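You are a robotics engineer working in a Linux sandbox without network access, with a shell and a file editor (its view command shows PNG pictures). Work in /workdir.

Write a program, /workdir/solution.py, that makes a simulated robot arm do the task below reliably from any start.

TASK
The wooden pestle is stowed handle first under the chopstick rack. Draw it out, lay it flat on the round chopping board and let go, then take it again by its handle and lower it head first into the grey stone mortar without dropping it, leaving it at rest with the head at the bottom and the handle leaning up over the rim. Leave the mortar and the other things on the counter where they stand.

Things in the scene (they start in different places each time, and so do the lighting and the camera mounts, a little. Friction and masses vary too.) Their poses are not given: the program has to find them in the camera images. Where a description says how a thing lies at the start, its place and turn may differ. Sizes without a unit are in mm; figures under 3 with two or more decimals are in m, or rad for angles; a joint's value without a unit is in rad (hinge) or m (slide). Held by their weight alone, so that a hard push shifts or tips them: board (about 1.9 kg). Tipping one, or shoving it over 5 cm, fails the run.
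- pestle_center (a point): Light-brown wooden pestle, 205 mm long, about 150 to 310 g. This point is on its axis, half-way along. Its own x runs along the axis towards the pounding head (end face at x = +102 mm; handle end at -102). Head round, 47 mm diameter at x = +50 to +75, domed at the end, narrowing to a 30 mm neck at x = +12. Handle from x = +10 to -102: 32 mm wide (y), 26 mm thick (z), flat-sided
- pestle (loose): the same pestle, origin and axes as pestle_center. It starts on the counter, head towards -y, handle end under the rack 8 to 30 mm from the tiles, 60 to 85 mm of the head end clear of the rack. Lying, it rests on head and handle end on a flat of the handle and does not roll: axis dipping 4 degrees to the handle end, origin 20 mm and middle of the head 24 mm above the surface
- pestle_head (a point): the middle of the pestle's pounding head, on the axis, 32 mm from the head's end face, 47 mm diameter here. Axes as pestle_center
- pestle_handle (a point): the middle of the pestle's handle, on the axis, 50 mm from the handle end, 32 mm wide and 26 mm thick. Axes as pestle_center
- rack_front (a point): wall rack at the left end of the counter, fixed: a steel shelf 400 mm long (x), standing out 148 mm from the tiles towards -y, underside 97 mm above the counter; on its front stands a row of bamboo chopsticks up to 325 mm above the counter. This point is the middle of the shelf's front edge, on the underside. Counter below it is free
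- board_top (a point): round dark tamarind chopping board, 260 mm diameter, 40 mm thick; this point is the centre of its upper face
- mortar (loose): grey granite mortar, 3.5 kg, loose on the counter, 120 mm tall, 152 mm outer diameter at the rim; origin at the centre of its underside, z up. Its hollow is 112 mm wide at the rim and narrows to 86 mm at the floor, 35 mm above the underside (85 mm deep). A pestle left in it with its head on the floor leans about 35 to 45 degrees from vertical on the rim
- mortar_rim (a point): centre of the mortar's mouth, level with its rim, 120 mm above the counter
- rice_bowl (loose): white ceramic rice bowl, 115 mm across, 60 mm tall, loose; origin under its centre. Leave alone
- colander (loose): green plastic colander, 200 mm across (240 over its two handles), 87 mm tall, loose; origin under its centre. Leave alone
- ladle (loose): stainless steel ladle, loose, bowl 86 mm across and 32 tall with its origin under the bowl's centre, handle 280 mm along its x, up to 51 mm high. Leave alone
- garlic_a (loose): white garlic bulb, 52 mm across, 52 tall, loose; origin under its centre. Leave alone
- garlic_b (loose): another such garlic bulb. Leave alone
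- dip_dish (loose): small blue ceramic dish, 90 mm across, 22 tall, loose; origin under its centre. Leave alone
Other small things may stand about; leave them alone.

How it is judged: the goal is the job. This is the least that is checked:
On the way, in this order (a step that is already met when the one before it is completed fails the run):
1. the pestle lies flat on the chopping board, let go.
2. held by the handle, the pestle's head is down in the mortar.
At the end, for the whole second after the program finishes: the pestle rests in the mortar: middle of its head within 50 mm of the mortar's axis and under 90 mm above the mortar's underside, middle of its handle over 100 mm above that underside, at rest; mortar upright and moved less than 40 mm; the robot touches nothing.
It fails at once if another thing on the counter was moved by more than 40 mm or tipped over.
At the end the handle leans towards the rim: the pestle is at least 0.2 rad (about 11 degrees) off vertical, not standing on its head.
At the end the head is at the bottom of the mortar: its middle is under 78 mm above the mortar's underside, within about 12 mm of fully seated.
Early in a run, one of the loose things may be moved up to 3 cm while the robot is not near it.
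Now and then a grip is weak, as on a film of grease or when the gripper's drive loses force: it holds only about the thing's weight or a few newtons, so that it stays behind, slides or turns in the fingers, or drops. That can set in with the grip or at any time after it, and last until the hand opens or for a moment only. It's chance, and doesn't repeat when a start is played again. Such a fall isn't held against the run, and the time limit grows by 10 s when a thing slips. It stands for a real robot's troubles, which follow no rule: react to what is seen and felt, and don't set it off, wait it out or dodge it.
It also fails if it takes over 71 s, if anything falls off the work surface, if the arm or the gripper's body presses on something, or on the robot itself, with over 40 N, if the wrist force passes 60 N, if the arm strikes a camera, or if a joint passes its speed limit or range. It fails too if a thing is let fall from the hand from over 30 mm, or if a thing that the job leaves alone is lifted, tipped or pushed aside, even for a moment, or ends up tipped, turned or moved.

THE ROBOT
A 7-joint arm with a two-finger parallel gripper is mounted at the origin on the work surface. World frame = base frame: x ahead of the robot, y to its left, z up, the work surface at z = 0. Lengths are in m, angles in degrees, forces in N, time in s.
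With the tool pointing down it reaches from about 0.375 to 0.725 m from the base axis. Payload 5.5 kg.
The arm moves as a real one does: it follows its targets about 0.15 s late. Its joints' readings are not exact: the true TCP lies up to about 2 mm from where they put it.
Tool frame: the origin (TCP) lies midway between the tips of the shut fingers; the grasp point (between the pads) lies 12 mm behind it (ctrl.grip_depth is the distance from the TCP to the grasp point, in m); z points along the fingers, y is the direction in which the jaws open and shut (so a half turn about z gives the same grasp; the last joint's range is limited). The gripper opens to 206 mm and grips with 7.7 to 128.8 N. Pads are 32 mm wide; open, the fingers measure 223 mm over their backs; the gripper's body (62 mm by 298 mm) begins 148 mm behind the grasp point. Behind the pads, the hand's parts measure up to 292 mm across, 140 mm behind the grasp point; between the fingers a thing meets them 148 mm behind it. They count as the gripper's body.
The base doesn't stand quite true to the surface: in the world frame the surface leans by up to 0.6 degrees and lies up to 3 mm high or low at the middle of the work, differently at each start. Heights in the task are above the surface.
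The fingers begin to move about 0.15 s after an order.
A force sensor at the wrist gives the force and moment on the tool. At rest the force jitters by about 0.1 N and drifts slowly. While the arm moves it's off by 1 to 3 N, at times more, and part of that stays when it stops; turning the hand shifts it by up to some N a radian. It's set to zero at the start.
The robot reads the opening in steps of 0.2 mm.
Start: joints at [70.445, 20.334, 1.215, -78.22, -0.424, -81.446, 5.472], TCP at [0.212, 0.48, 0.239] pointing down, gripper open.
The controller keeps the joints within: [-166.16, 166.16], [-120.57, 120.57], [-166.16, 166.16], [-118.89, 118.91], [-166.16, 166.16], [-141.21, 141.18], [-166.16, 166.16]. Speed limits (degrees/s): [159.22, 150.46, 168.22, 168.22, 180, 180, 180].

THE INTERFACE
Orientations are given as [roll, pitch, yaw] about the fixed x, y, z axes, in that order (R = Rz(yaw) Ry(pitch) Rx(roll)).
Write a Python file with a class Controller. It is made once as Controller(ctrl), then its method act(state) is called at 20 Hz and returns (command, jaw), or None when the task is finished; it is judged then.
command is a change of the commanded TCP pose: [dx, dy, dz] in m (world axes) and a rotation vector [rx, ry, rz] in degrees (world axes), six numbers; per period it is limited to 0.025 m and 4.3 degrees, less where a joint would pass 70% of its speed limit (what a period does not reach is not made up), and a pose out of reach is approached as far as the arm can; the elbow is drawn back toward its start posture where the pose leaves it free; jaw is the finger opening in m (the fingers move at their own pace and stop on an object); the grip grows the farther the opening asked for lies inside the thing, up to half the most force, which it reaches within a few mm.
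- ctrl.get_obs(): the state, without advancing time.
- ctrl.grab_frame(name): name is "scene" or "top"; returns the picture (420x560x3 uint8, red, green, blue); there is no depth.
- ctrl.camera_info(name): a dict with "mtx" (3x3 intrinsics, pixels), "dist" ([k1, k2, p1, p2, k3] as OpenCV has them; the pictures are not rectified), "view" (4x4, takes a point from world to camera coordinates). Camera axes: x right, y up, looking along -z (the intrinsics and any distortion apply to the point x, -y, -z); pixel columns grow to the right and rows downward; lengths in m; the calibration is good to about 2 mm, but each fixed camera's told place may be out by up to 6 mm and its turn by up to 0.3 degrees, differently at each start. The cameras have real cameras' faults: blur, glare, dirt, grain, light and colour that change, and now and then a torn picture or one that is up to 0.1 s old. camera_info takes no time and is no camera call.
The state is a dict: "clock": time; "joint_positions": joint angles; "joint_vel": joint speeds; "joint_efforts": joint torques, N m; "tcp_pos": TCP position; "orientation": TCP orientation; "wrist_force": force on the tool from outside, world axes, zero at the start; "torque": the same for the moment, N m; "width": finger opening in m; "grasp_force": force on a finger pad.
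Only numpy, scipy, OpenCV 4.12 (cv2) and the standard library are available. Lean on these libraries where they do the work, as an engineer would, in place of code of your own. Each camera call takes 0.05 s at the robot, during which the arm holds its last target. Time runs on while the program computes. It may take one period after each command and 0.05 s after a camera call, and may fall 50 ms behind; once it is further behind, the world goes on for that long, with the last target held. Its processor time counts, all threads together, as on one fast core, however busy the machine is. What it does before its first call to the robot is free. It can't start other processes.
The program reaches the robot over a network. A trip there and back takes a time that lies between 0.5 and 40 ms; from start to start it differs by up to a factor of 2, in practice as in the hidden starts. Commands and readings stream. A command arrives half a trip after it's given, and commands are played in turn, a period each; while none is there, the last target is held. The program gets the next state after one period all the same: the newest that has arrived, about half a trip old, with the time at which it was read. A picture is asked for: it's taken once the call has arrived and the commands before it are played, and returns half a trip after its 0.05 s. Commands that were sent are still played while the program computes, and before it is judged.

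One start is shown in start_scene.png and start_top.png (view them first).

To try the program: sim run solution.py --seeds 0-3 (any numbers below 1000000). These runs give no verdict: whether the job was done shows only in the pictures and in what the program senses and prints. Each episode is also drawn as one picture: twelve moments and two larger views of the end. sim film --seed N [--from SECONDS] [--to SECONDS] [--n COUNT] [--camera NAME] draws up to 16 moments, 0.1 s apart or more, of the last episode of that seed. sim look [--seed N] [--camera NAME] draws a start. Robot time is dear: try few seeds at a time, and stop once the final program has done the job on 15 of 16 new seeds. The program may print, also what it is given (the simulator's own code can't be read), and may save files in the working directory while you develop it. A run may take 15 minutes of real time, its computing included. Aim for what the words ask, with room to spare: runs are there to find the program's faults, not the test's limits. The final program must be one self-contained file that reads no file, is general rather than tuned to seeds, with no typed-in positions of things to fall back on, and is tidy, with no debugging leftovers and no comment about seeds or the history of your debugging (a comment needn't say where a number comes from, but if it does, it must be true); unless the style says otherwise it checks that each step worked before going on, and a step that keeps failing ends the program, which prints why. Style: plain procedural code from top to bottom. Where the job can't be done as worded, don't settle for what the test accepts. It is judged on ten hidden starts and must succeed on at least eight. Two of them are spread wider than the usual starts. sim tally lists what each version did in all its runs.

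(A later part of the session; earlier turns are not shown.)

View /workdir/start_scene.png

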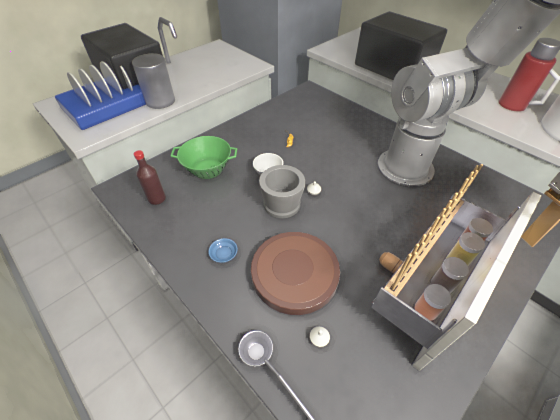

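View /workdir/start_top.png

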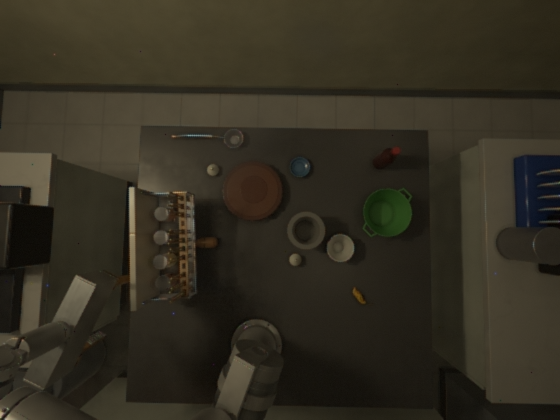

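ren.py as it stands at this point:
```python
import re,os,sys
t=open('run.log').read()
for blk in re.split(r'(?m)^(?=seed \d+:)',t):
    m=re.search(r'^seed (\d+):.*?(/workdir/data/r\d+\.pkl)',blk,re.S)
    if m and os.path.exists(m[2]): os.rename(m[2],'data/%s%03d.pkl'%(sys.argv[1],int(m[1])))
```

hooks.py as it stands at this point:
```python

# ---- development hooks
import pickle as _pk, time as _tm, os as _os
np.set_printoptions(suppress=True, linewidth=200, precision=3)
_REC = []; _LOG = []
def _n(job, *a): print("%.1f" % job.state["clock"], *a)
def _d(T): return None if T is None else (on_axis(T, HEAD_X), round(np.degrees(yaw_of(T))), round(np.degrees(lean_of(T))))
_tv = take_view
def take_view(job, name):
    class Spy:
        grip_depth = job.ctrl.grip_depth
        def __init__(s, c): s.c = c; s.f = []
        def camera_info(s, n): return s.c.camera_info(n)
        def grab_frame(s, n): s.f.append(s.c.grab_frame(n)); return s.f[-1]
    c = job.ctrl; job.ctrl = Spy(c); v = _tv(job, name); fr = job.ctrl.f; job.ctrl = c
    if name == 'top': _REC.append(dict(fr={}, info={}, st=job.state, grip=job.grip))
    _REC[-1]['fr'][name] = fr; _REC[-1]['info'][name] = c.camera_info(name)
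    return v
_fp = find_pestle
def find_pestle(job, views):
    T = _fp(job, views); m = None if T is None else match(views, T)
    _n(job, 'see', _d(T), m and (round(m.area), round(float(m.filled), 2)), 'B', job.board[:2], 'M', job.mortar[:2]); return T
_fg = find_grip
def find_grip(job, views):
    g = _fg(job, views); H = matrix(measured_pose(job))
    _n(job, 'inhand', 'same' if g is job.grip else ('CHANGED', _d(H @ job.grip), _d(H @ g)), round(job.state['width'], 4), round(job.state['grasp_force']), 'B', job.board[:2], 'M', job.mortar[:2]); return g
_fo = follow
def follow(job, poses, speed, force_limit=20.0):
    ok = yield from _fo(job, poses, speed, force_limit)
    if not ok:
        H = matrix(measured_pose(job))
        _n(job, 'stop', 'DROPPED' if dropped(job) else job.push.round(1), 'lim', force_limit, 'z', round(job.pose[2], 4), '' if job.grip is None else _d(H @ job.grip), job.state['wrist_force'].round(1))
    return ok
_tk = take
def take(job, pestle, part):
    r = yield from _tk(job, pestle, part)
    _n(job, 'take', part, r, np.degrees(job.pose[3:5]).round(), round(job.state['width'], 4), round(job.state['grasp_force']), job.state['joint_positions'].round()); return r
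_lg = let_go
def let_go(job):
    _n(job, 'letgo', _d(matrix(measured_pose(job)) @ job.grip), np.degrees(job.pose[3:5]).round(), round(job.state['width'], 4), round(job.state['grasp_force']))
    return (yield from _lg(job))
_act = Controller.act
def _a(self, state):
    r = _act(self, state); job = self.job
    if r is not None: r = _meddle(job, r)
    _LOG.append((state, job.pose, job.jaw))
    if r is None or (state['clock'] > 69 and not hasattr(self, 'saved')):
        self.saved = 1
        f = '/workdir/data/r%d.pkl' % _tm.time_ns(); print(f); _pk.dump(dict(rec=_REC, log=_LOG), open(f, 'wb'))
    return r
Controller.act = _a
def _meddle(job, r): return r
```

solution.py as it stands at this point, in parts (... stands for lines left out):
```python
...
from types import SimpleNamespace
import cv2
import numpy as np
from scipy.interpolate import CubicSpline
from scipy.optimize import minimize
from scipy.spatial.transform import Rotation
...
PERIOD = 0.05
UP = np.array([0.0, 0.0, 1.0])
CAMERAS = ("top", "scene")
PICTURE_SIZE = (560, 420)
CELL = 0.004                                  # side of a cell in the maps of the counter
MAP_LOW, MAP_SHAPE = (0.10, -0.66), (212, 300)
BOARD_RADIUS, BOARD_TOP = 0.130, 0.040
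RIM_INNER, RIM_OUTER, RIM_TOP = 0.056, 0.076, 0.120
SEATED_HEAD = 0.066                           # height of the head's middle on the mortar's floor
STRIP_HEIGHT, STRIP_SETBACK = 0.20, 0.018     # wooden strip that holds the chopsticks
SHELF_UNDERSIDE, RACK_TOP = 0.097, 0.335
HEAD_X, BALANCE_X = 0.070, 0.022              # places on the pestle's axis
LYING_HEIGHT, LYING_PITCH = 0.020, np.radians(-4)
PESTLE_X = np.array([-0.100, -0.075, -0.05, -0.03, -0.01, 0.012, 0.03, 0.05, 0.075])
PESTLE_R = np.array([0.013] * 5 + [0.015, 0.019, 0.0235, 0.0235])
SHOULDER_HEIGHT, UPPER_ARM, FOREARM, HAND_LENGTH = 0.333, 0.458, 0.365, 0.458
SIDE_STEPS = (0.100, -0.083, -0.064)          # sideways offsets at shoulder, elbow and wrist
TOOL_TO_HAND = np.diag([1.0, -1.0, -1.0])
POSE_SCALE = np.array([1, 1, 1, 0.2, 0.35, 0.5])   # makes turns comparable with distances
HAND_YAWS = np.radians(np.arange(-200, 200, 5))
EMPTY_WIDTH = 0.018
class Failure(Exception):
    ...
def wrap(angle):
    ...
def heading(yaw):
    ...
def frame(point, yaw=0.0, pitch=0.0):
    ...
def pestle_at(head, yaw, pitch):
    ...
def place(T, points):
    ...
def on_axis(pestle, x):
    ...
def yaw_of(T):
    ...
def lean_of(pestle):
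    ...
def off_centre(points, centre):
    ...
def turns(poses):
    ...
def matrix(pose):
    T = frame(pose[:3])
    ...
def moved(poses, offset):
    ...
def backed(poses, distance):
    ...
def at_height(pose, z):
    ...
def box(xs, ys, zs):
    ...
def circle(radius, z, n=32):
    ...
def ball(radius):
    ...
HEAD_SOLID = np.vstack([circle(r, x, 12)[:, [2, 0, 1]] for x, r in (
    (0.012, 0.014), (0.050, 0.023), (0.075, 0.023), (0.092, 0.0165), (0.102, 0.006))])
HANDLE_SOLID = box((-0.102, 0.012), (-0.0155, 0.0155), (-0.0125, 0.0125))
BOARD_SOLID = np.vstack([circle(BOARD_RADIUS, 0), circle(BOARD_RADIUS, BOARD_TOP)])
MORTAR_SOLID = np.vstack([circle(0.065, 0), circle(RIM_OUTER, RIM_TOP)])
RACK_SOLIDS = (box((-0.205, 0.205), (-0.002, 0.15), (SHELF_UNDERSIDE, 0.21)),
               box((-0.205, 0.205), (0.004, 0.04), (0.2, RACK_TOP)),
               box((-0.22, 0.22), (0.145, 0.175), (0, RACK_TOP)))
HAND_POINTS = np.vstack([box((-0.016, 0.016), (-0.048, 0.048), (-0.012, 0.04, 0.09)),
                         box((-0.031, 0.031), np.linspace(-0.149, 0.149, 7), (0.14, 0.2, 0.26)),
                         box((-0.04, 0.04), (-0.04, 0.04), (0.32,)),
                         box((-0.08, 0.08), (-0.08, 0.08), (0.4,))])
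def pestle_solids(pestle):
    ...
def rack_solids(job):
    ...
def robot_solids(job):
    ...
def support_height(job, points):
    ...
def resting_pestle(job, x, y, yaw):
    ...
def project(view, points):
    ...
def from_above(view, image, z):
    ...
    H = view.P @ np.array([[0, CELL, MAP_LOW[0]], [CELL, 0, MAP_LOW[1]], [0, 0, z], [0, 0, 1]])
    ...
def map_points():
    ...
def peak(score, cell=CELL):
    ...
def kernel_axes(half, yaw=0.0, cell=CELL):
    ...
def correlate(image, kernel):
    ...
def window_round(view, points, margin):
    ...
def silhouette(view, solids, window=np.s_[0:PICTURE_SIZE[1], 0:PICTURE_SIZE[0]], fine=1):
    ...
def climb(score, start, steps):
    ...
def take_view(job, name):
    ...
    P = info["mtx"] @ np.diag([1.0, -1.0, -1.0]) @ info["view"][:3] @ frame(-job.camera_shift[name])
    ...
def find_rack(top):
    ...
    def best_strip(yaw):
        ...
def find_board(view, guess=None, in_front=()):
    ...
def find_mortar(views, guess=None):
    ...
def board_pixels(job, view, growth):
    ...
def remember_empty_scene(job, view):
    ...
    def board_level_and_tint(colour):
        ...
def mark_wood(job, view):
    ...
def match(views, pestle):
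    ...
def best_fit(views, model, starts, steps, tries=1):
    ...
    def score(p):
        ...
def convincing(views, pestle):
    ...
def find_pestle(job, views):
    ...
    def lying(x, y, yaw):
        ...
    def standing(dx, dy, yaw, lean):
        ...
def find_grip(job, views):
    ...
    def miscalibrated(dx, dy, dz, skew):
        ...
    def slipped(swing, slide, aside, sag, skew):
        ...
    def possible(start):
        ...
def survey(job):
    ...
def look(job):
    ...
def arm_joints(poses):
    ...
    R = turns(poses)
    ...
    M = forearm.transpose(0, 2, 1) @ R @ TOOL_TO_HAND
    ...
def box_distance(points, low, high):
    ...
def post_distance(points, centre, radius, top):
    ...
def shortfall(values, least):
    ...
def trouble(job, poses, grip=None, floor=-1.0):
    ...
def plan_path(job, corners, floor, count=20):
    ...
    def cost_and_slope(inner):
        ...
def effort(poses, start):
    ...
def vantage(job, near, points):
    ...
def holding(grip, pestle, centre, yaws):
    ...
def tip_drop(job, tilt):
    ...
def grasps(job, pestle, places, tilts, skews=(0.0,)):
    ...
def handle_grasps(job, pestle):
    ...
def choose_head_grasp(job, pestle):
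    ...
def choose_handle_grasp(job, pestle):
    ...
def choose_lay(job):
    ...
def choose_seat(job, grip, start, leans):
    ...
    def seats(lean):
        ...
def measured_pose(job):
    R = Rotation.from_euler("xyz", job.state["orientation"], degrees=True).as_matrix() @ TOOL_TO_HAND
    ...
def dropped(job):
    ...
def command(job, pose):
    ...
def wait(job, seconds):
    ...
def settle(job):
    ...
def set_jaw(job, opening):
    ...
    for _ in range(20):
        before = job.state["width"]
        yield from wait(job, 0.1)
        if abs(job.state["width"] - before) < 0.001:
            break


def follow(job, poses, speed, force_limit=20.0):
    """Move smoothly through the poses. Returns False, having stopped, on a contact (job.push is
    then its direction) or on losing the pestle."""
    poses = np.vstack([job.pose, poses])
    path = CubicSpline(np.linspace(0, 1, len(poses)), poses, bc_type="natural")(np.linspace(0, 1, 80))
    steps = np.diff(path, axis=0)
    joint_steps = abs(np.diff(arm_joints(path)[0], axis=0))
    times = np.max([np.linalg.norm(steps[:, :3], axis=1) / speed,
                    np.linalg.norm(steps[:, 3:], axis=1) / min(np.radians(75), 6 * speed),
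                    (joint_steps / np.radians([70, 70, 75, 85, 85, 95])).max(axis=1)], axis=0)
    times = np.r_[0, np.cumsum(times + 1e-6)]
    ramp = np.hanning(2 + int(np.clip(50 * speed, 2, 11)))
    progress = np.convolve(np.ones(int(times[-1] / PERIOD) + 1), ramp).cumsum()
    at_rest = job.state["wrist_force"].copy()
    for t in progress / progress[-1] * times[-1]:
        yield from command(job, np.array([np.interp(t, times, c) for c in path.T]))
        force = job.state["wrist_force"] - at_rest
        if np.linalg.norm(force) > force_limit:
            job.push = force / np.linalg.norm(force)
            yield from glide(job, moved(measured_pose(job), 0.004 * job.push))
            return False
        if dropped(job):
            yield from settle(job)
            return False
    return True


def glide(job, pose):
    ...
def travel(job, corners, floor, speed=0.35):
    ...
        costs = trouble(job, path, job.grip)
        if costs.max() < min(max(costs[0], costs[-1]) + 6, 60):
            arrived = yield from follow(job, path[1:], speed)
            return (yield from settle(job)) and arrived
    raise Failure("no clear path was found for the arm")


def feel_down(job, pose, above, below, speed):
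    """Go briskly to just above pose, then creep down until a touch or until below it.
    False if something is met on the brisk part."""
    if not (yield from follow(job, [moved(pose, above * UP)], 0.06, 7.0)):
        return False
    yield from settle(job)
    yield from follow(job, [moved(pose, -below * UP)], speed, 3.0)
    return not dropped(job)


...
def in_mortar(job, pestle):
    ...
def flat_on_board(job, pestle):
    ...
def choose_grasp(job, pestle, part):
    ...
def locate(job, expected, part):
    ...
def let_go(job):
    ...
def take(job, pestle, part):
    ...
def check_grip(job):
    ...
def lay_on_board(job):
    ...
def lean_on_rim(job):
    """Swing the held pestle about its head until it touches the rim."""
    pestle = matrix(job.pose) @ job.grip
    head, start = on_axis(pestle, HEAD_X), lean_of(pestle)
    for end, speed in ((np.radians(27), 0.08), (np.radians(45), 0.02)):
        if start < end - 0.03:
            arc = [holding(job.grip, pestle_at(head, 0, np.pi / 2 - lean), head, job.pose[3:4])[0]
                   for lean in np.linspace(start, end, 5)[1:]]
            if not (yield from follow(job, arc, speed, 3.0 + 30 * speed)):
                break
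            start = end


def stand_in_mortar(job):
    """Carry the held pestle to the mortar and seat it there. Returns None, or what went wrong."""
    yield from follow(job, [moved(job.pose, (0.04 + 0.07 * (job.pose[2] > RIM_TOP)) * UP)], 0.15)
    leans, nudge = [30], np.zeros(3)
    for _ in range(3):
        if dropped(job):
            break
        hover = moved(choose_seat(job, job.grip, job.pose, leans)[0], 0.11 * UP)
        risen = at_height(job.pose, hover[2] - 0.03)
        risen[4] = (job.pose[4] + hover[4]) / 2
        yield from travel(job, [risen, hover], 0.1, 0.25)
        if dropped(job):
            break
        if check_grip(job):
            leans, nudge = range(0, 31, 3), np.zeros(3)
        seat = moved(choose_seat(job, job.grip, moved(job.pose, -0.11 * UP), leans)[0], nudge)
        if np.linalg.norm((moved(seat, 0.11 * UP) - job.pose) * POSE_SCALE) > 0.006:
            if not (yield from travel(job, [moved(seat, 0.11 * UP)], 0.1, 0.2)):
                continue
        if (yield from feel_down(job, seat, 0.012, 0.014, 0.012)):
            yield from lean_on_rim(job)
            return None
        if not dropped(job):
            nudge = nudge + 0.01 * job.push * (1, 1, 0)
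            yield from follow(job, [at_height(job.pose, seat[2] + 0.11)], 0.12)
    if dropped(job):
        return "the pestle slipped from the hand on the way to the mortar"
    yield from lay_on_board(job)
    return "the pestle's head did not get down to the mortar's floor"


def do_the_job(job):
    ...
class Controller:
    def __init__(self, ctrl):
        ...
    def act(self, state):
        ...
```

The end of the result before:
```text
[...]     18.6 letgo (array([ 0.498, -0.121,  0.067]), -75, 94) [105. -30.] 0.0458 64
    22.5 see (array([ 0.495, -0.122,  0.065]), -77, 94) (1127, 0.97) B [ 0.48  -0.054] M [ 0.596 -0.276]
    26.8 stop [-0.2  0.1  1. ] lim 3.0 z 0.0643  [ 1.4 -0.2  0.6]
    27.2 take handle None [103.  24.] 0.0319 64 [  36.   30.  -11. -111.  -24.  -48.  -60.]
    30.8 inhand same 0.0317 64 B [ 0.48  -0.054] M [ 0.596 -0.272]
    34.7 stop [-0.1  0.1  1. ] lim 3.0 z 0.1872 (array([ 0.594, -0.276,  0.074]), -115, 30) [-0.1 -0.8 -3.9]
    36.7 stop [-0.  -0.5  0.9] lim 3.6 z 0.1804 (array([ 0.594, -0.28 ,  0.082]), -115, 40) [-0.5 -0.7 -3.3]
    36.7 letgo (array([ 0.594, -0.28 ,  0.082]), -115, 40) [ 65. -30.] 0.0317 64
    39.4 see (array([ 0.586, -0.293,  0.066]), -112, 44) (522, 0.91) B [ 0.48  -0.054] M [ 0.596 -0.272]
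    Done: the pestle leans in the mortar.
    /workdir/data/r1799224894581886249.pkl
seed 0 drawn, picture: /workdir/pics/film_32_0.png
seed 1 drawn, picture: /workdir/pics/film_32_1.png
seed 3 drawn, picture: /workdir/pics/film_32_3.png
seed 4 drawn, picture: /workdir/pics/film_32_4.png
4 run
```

```bash
cd /workdir; python3 - <<'E'
import pickle,numpy as np,cv2
a=[]
for s in(0,3,4):
    R=pickle.load(open('data/b%03d.pkl'%s,'rb'))['rec']
    g=[np.mean(r['fr']['scene'],0).mean(2) for r in R[:2]]
    a.append(cv2.resize(np.clip(np.dstack([g[0],g[1],g[1]])*1.3,0,255).astype(np.uint8)[120:380,180:480],None,fx=2,fy=2))
cv2.imwrite('m1.png',np.hstack(a))
s=open('solution.py').read()
s=s.replace('''def follow(job, poses, speed, force_limit=20.0):
    """Move smoothly through the poses. Returns False, having stopped, on a contact (job.push is
    then its direction) or on losing the pestle."""''','''def follow(job, poses, speed, force_limit=20.0, recoil=0.004):
    """Move smoothly through the poses. Returns False, having stopped, on losing the pestle or on
    a contact; job.push is then the direction of the force, to which the hand has given way."""''')
s=s.replace('''        if np.linalg.norm(force) > force_limit:
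''','''        resisting = force @ (path[-1] - path[0])[:3] < 0
        if np.linalg.norm(force) > (force_limit if resisting else max(force_limit, 15.0)):
''').replace("0.004 * job.push","recoil * job.push")
i=s.index("def feel_down");j=s.index("# ------",i)
s=s[:i]+'''def feel_down(job, pose, above, below, speed, recoil=0.004):
    """Go briskly to just above pose, then creep down until a touch or until below it.
    False if something is met well above pose."""
    if (yield from follow(job, [moved(pose, above * UP)], 0.06, 7.0)):
        yield from settle(job)
        yield from follow(job, [moved(pose, -below * UP)], speed, 3.0, recoil)
    return not dropped(job) and job.pose[2] < pose[2] + above + 0.008


'''+s[j:]
s=s.replace("feel_down(job, seat, 0.012, 0.014, 0.012)","feel_down(job, seat, 0.012, 0.014, 0.012, 0.0015)")
s=s.replace("follow(job, arc, speed, 3.0 + 30 * speed)","follow(job, arc, speed, 3.0 + 30 * speed, 0.001)")
open('solution.py','w').write(s)
s=open('hooks.py').read()
s=s.replace("force_limit=20.0)","force_limit=20.0, recoil=0.004)").replace("speed, force_limit)","speed, force_limit, recoil)")
open('hooks.py','w').write(s)
E
sim film --seed 4 --from 33 --to 40 --n 12 --camera scene
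```

View /workdir/m1.png

View /workdir/pics/film_32_1.png

```text
picture: /workdir/pics/part_0_4.png
```

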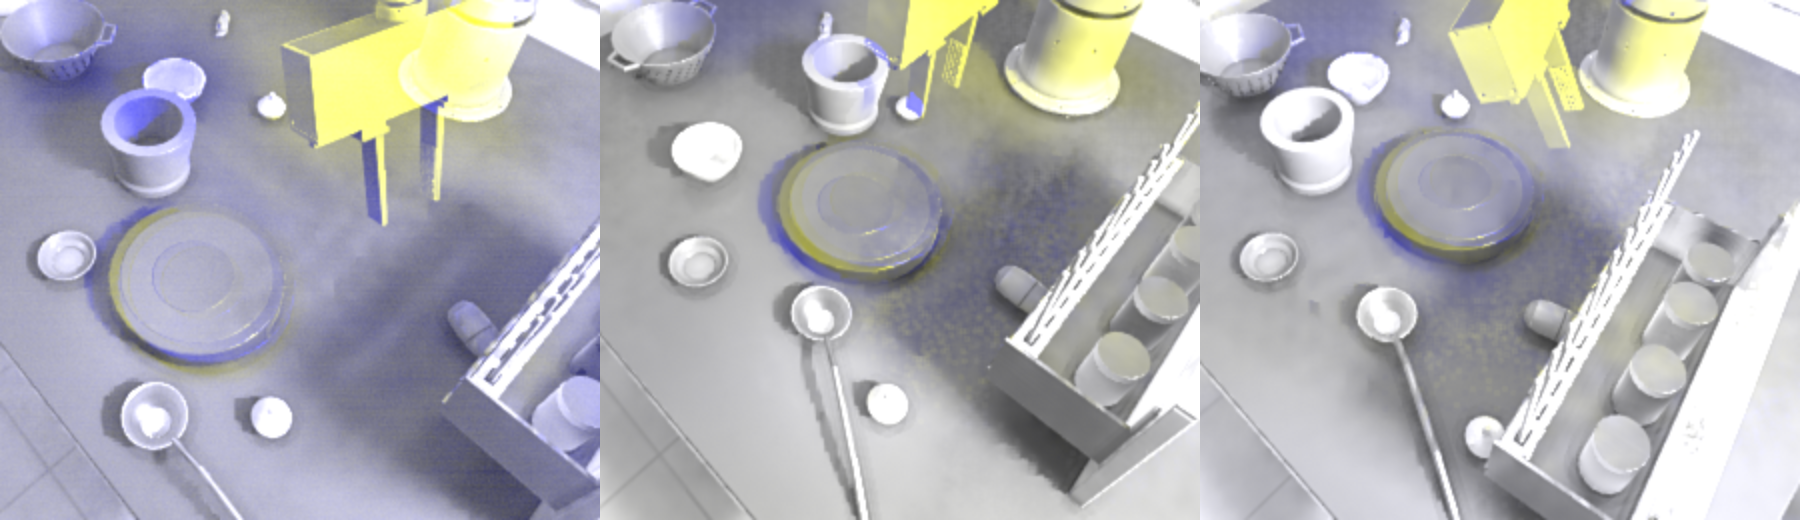

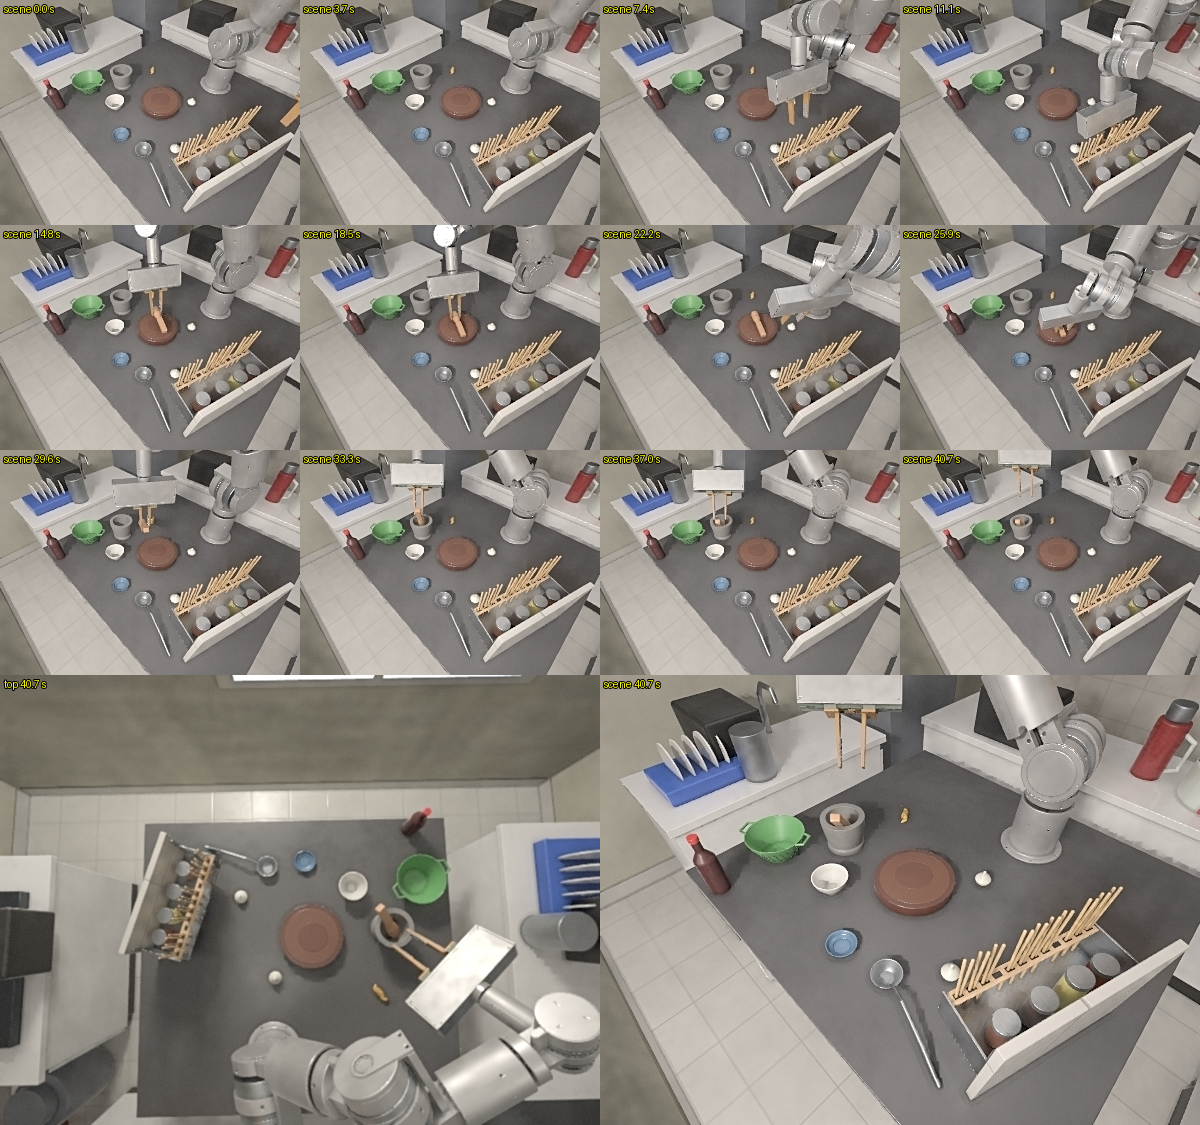

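```bash
cd /workdir; for s in 0 1 3 4; do sim film --seed $s --from 0 --to 6 --n 16 --camera top; done; python3 - <<'E'
import cv2,numpy as np,glob,os
for f in sorted(glob.glob('pics/part_*'),key=os.path.getmtime)[-4:]:
    im=cv2.imread(f).astype(int);H,W=im.shape[:2];h,w=H//4,W//4;o=[]
    for k in range(16):
        t=im[k//4*h:(k//4+1)*h,k%4*w:(k%4+1)*w];m=((t[...,2]-t[...,1]>22)&(t[...,1]-t[...,0]<22)).astype(np.uint8)
        n,l,st,c=cv2.connectedComponentsWithStats(m);o.append(c[1+st[1:,4].argmax()].round().astype(int).tolist())
    print(f,im.shape,o)
E
cat solution.py hooks.py > dev.py; sim run dev.py --seeds 5-8,10,12 | tee run.log; python3 ren.py b
```

```text
picture: /workdir/pics/part_1_0.png
picture: /workdir/pics/part_2_1.png
picture: /workdir/pics/part_3_3.png
picture: /workdir/pics/part_4_4.png
pics/part_1_0.png (900, 1200, 3) [[133, 102], [133, 102], [133, 102], [133, 102], [133, 102], [133, 102], [133, 102], [133, 102], [133, 102], [133, 102], [133, 102], [133, 102], [133, 102], [133, 102], [135, 101], [135, 101]]
pics/part_2_1.png (900, 1200, 3) [[154, 133], [154, 133], [154, 133], [154, 133], [154, 133], [154, 133], [154, 133], [154, 133], [154, 133], [154, 133], [154, 133], [155, 130], [155, 130], [156, 130], [156, 130], [156, 130]]
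pics/part_3_3.png (900, 1200, 3) [[143, 120], [143, 120], [143, 120], [143, 120], [143, 120], [143, 120], [143, 120], [143, 120], [143, 120], [143, 120], [144, 117], [144, 117], [144, 117], [146, 116], [145, 115], [145, 115]]
pics/part_4_4.png (900, 1200, 3) [[145, 29], [145, 28], [145, 29], [145, 29], [145, 29], [145, 29], [145, 29], [145, 28], [205, 24], [146, 28], [146, 28], [146, 28], [146, 28], [147, 28], [146, 28], [147, 28]]
seed 5: ran (45.58 s, 6.48 s of it while the program computed)
  peaks (forces smoothed over 0.04 s; joint_speed as a share of its limit): {'wrist_N': 10.13, 'joint_speed': 0.57}
  printed:
    0.1 see (array([0.611, 0.22 , 0.025]), -91, 94) (558, 0.98) B [0.454 0.013] M [ 0.604 -0.2  ]
    7.8 see (array([0.611, 0.22 , 0.025]), -91, 94) (517, 0.97) B [0.427 0.024] M [ 0.604 -0.2  ]
    13.7 take head None [ 89. -20.] 0.046 64 [  6.  41.   8. -81.  18. -54. -88.]
    17.0 inhand same 0.046 64 B [0.427 0.024] M [ 0.604 -0.2  ]
    20.8 stop [-0.1 -0.2  1. ] lim 3.0 z 0.0633 (array([ 0.419, -0.045,  0.063]), -95, 94) [ 0.1 -3.   3.3]
    20.8 letgo (array([ 0.419, -0.045,  0.063]), -95, 94) [ 85. -20.] 0.046 64
    24.8 see (array([ 0.422, -0.044,  0.065]), -92, 94) (1268, 0.97) B [0.427 0.024] M [ 0.604 -0.2  ]
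    30.5 take handle None [88. 24.] 0.0319 64 [  40.   32.   -7. -105.  -19.  -59.  -43.]
    34.1 inhand same 0.0319 64 B [0.427 0.024] M [ 0.608 -0.196]
    39.1 stop [-0.   0.2  1. ] lim 3.0 z 0.1573 (array([ 0.608, -0.2  ,  0.063]), -100, 30) [-1.1 -5.1  2.9]
    40.4 stop [-0.9 -0.5 -0.2] lim 3.6 z 0.1532 (array([ 0.606, -0.202,  0.066]), -100, 35) [-1.5 -3.8 -2.2]
    40.4 letgo (array([ 0.606, -0.202,  0.066]), -100, 35) [ 80. -36.] 0.0319 64
    43.3 see (array([ 0.599, -0.217,  0.066]), -103, 44) (625, 0.97) B [0.427 0.024] M [ 0.604 -0.196]
    Done: the pestle leans in the mortar.
    /workdir/data/r1799225047787313857.pkl
seed 6: ran (41.32 s, 4.33 s of it while the program computed)
  peaks (forces smoothed over 0.04 s; joint_speed as a share of its limit): {'wrist_N': 8.59, 'joint_speed': 0.51}
  printed:
    0.1 see (array([0.573, 0.236, 0.025]), -111, 94) (192, 1.0) B [0.602 0.011] M [ 0.62  -0.348]
    5.6 see (array([0.572, 0.238, 0.025]), -113, 94) (190, 1.0) B [0.625 0.008] M [ 0.62  -0.348]
    11.0 take head None [ 67. -20.] 0.0462 64 [ 14.  35.   2. -96.  24. -39. -69.]
    14.4 inhand same 0.0462 64 B [0.625 0.008] M [ 0.62  -0.348]
    17.9 stop [-0.2 -0.   1. ] lim 3.0 z 0.0642 (array([ 0.58 , -0.046,  0.066]), -130, 94) [ 0.8 -0.2 -0.6]
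    17.9 letgo (array([ 0.58 , -0.046,  0.066]), -130, 94) [ 50. -20.] 0.0462 64
    21.2 see (array([ 0.583, -0.047,  0.065]), -126, 94) (1228, 0.96) B [0.625 0.008] M [ 0.62  -0.348]
    26.2 take handle None [54. 17.] 0.0317 64 [ 12.  54.   8. -53. -16. -87. -34.]
    30.1 inhand same 0.0317 64 B [0.625 0.008] M [ 0.62  -0.344]
    34.6 stop [0.1 0.1 1. ] lim 3.0 z 0.1565 (array([ 0.618, -0.348,  0.064]), -125, 30) [ 0.3 -0.9  4.3]
    36.5 stop [-0.6 -0.7  0.3] lim 3.6 z 0.1487 (array([ 0.617, -0.35 ,  0.067]), -125, 39) [ 0.6 -0.3  0.7]
    36.5 letgo (array([ 0.617, -0.35 ,  0.067]), -125, 39) [ 55. -39.] 0.0317 64
    39.1 see (array([ 0.609, -0.357,  0.066]), -128, 42) (495, 0.97) B [0.625 0.008] M [ 0.62  -0.344]
    Done: the pestle leans in the mortar.
    /workdir/data/r1799225042009667054.pkl
seed 7: stopped at 12.62 s: the force at the wrist passed 60 N (12.62 s, 2.83 s of it while the program computed)
  peaks (forces smoothed over 0.04 s; joint_speed as a share of its limit): {'wrist_N': 64.62, 'joint_speed': 0.56}
  printed:
    0.1 see (array([0.537, 0.3  , 0.025]), -107, 94) (601, 0.99) B [ 0.453 -0.043] M [ 0.512 -0.316]
    6.2 see (array([0.537, 0.3  , 0.025]), -108, 94) (658, 0.99) B [ 0.438 -0.048] M [ 0.512 -0.32 ]
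    11.9 take head None [ 72. -30.] 0.0456 66 [  11.   33.    4. -103.   44.  -35.  -93.]
seed 8: ran (41.42 s, 5.36 s of it while the program computed)
  peaks (forces smoothed over 0.04 s; joint_speed as a share of its limit): {'wrist_N': 15.37, 'joint_speed': 0.49}
  printed:
    0.1 see (array([0.513, 0.281, 0.025]), -97, 94) (328, 0.99) B [ 0.522 -0.041] M [ 0.56  -0.284]
    6.3 see (array([0.514, 0.282, 0.025]), -93, 94) (360, 0.97) B [ 0.539 -0.039] M [ 0.56  -0.288]
    11.4 take head None [ 87. -20.] 0.0458 64 [ 17.  34.   3. -96.  24. -44. -85.]
    14.8 inhand same 0.0458 64 B [ 0.539 -0.039] M [ 0.56  -0.288]
    18.2 stop [-0.  -0.2  1. ] lim 3.0 z 0.0647 (array([ 0.527, -0.108,  0.065]), -100, 94) [2.1 0.6 3.4]
    18.2 letgo (array([ 0.527, -0.108,  0.065]), -100, 94) [ 80. -20.] 0.0458 64
    21.7 see (array([ 0.53 , -0.106,  0.065]), -103, 94) (1227, 0.95) B [ 0.539 -0.039] M [ 0.56  -0.284]
    26.6 take handle None [77. 24.] 0.032 63 [ 23.  44.  -3. -81. -19. -70. -47.]
    30.1 inhand same 0.032 63 B [ 0.539 -0.039] M [ 0.56 -0.28]
    34.7 stop [0.  0.2 1. ] lim 3.0 z 0.1749 (array([ 0.559, -0.284,  0.065]), -105, 30) [ 0.5 -0.8 -2.1]
    36.2 stop [-0.4 -0.7  0.6] lim 3.6 z 0.1693 (array([ 0.558, -0.287,  0.069]), -105, 36) [ 0.5 -0.4 -4. ]
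    36.2 letgo (array([ 0.558, -0.287,  0.069]), -105, 36) [ 75. -34.] 0.032 63
    39.0 see (array([ 0.549, -0.301,  0.066]), -110, 43) (543, 0.96) B [ 0.539 -0.039] M [ 0.56 -0.28]
    Done: the pestle leans in the mortar.
    /workdir/data/r1799225035854706755.pkl
seed 10: ran (39.92 s, 3.48 s of it while the program computed)
  peaks (forces smoothed over 0.04 s; joint_speed as a share of its limit): {'wrist_N': 11.11, 'joint_speed': 0.49}
  printed:
    0.1 see (array([0.517, 0.236, 0.025]), -72, 94) (553, 0.99) B [0.46  0.042] M [ 0.388 -0.228]
    6.1 see (array([0.518, 0.236, 0.025]), -71, 94) (584, 0.99) B [0.466 0.021] M [ 0.388 -0.228]
    11.2 take head None [109. -20.] 0.0456 64 [   9.   38.    6.  -88.   19.  -57. -105.]
    14.2 inhand same 0.0455 64 B [0.466 0.021] M [ 0.388 -0.228]
    17.2 stop [ 0.  -0.2  1. ] lim 3.0 z 0.0659 (array([ 0.483, -0.046,  0.066]), -75, 94) [-0.1 -0.6 -0.6]
    17.2 letgo (array([ 0.483, -0.046,  0.066]), -75, 94) [105. -20.] 0.0455 64
    20.9 see (array([ 0.49 , -0.045,  0.065]), -75, 94) (1270, 0.96) B [0.466 0.021] M [ 0.388 -0.232]
    25.9 take handle None [105.  24.] 0.0317 69 [  42.   31.  -10. -109.  -23.  -50.  -56.]
    29.4 inhand same 0.0317 64 B [0.466 0.021] M [ 0.388 -0.228]
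    32.8 stop [-0.  0.  1.] lim 3.0 z 0.1688 (array([ 0.389, -0.233,  0.075]), -80, 30) [-2.5 -1.  10.9]
    35.1 stop [ 0.3 -0.6 -0.7] lim 3.6 z 0.1571 (array([ 0.39 , -0.235,  0.078]), -80, 41) [-0.3 -1.3 -2.7]
    35.1 letgo (array([ 0.39 , -0.235,  0.078]), -80, 41) [100. -29.] 0.0317 64
    37.9 see (array([ 0.393, -0.249,  0.066]), -80, 44) (654, 0.97) B [0.466 0.021] M [ 0.388 -0.228]
    Done: the pestle leans in the mortar.
    /workdir/data/r1799225063227003810.pkl
seed 12: ran (39.74 s, 2.99 s of it while the program computed)
  peaks (forces smoothed over 0.04 s; joint_speed as a share of its limit): {'wrist_N': 8.08, 'joint_speed': 0.59}
  printed:
    0.1 see (array([0.553, 0.232, 0.025]), -80, 94) (495, 0.99) B [ 0.493 -0.016] M [ 0.596 -0.236]
    5.2 see (array([0.553, 0.232, 0.025]), -80, 94) (487, 0.99) B [ 0.478 -0.008] M [ 0.6   -0.236]
    10.6 take head None [100. -20.] 0.046 64 [  8.  39.   7. -86.  19. -55. -98.]
    13.8 inhand same 0.046 64 B [ 0.478 -0.008] M [ 0.6   -0.236]
    16.8 stop [ 0.1 -0.1  1. ] lim 3.0 z 0.0663 (array([ 0.501, -0.073,  0.067]), -70, 94) [ 0.1 -0.1 -2.4]
    16.8 letgo (array([ 0.501, -0.073,  0.067]), -70, 94) [110. -20.] 0.046 64
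    20.6 see (array([ 0.505, -0.07 ,  0.065]), -67, 94) (1258, 0.96) B [ 0.478 -0.008] M [ 0.596 -0.236]
    25.8 take handle None [113.  24.] 0.0319 64 [  44.   29.  -13. -114.  -25.  -44.  -61.]
    29.5 inhand same 0.0319 64 B [ 0.478 -0.008] M [ 0.6   -0.232]
    33.7 stop [0.  0.2 1. ] lim 3.0 z 0.1784 (array([ 0.599, -0.237,  0.069]), -105, 30) [-0.4 -0.5  2.4]
    34.9 stop [-0.7 -0.7 -0.1] lim 3.6 z 0.1743 (array([ 0.598, -0.239,  0.073]), -105, 35) [-0.5  0.2 -2. ]
    34.9 letgo (array([ 0.598, -0.239,  0.073]), -105, 35) [ 75. -36.] 0.0319 64
    37.8 see (array([ 0.587, -0.253,  0.066]), -108, 43) (538, 0.97) B [ 0.478 -0.008] M [ 0.596 -0.236]
    Done: the pestle leans in the mortar.
    /workdir/data/r1799225084662094635.pkl
seed 5 drawn, picture: /workdir/pics/film_38_5.png
seed 6 drawn, picture: /workdir/pics/film_38_6.png
seed 7 drawn, picture: /workdir/pics/film_38_7.png
seed 8 drawn, picture: /workdir/pics/film_38_8.png
seed 10 drawn, picture: /workdir/pics/film_38_10.png
seed 12 drawn, picture: /workdir/pics/film_38_12.png
6 run
```

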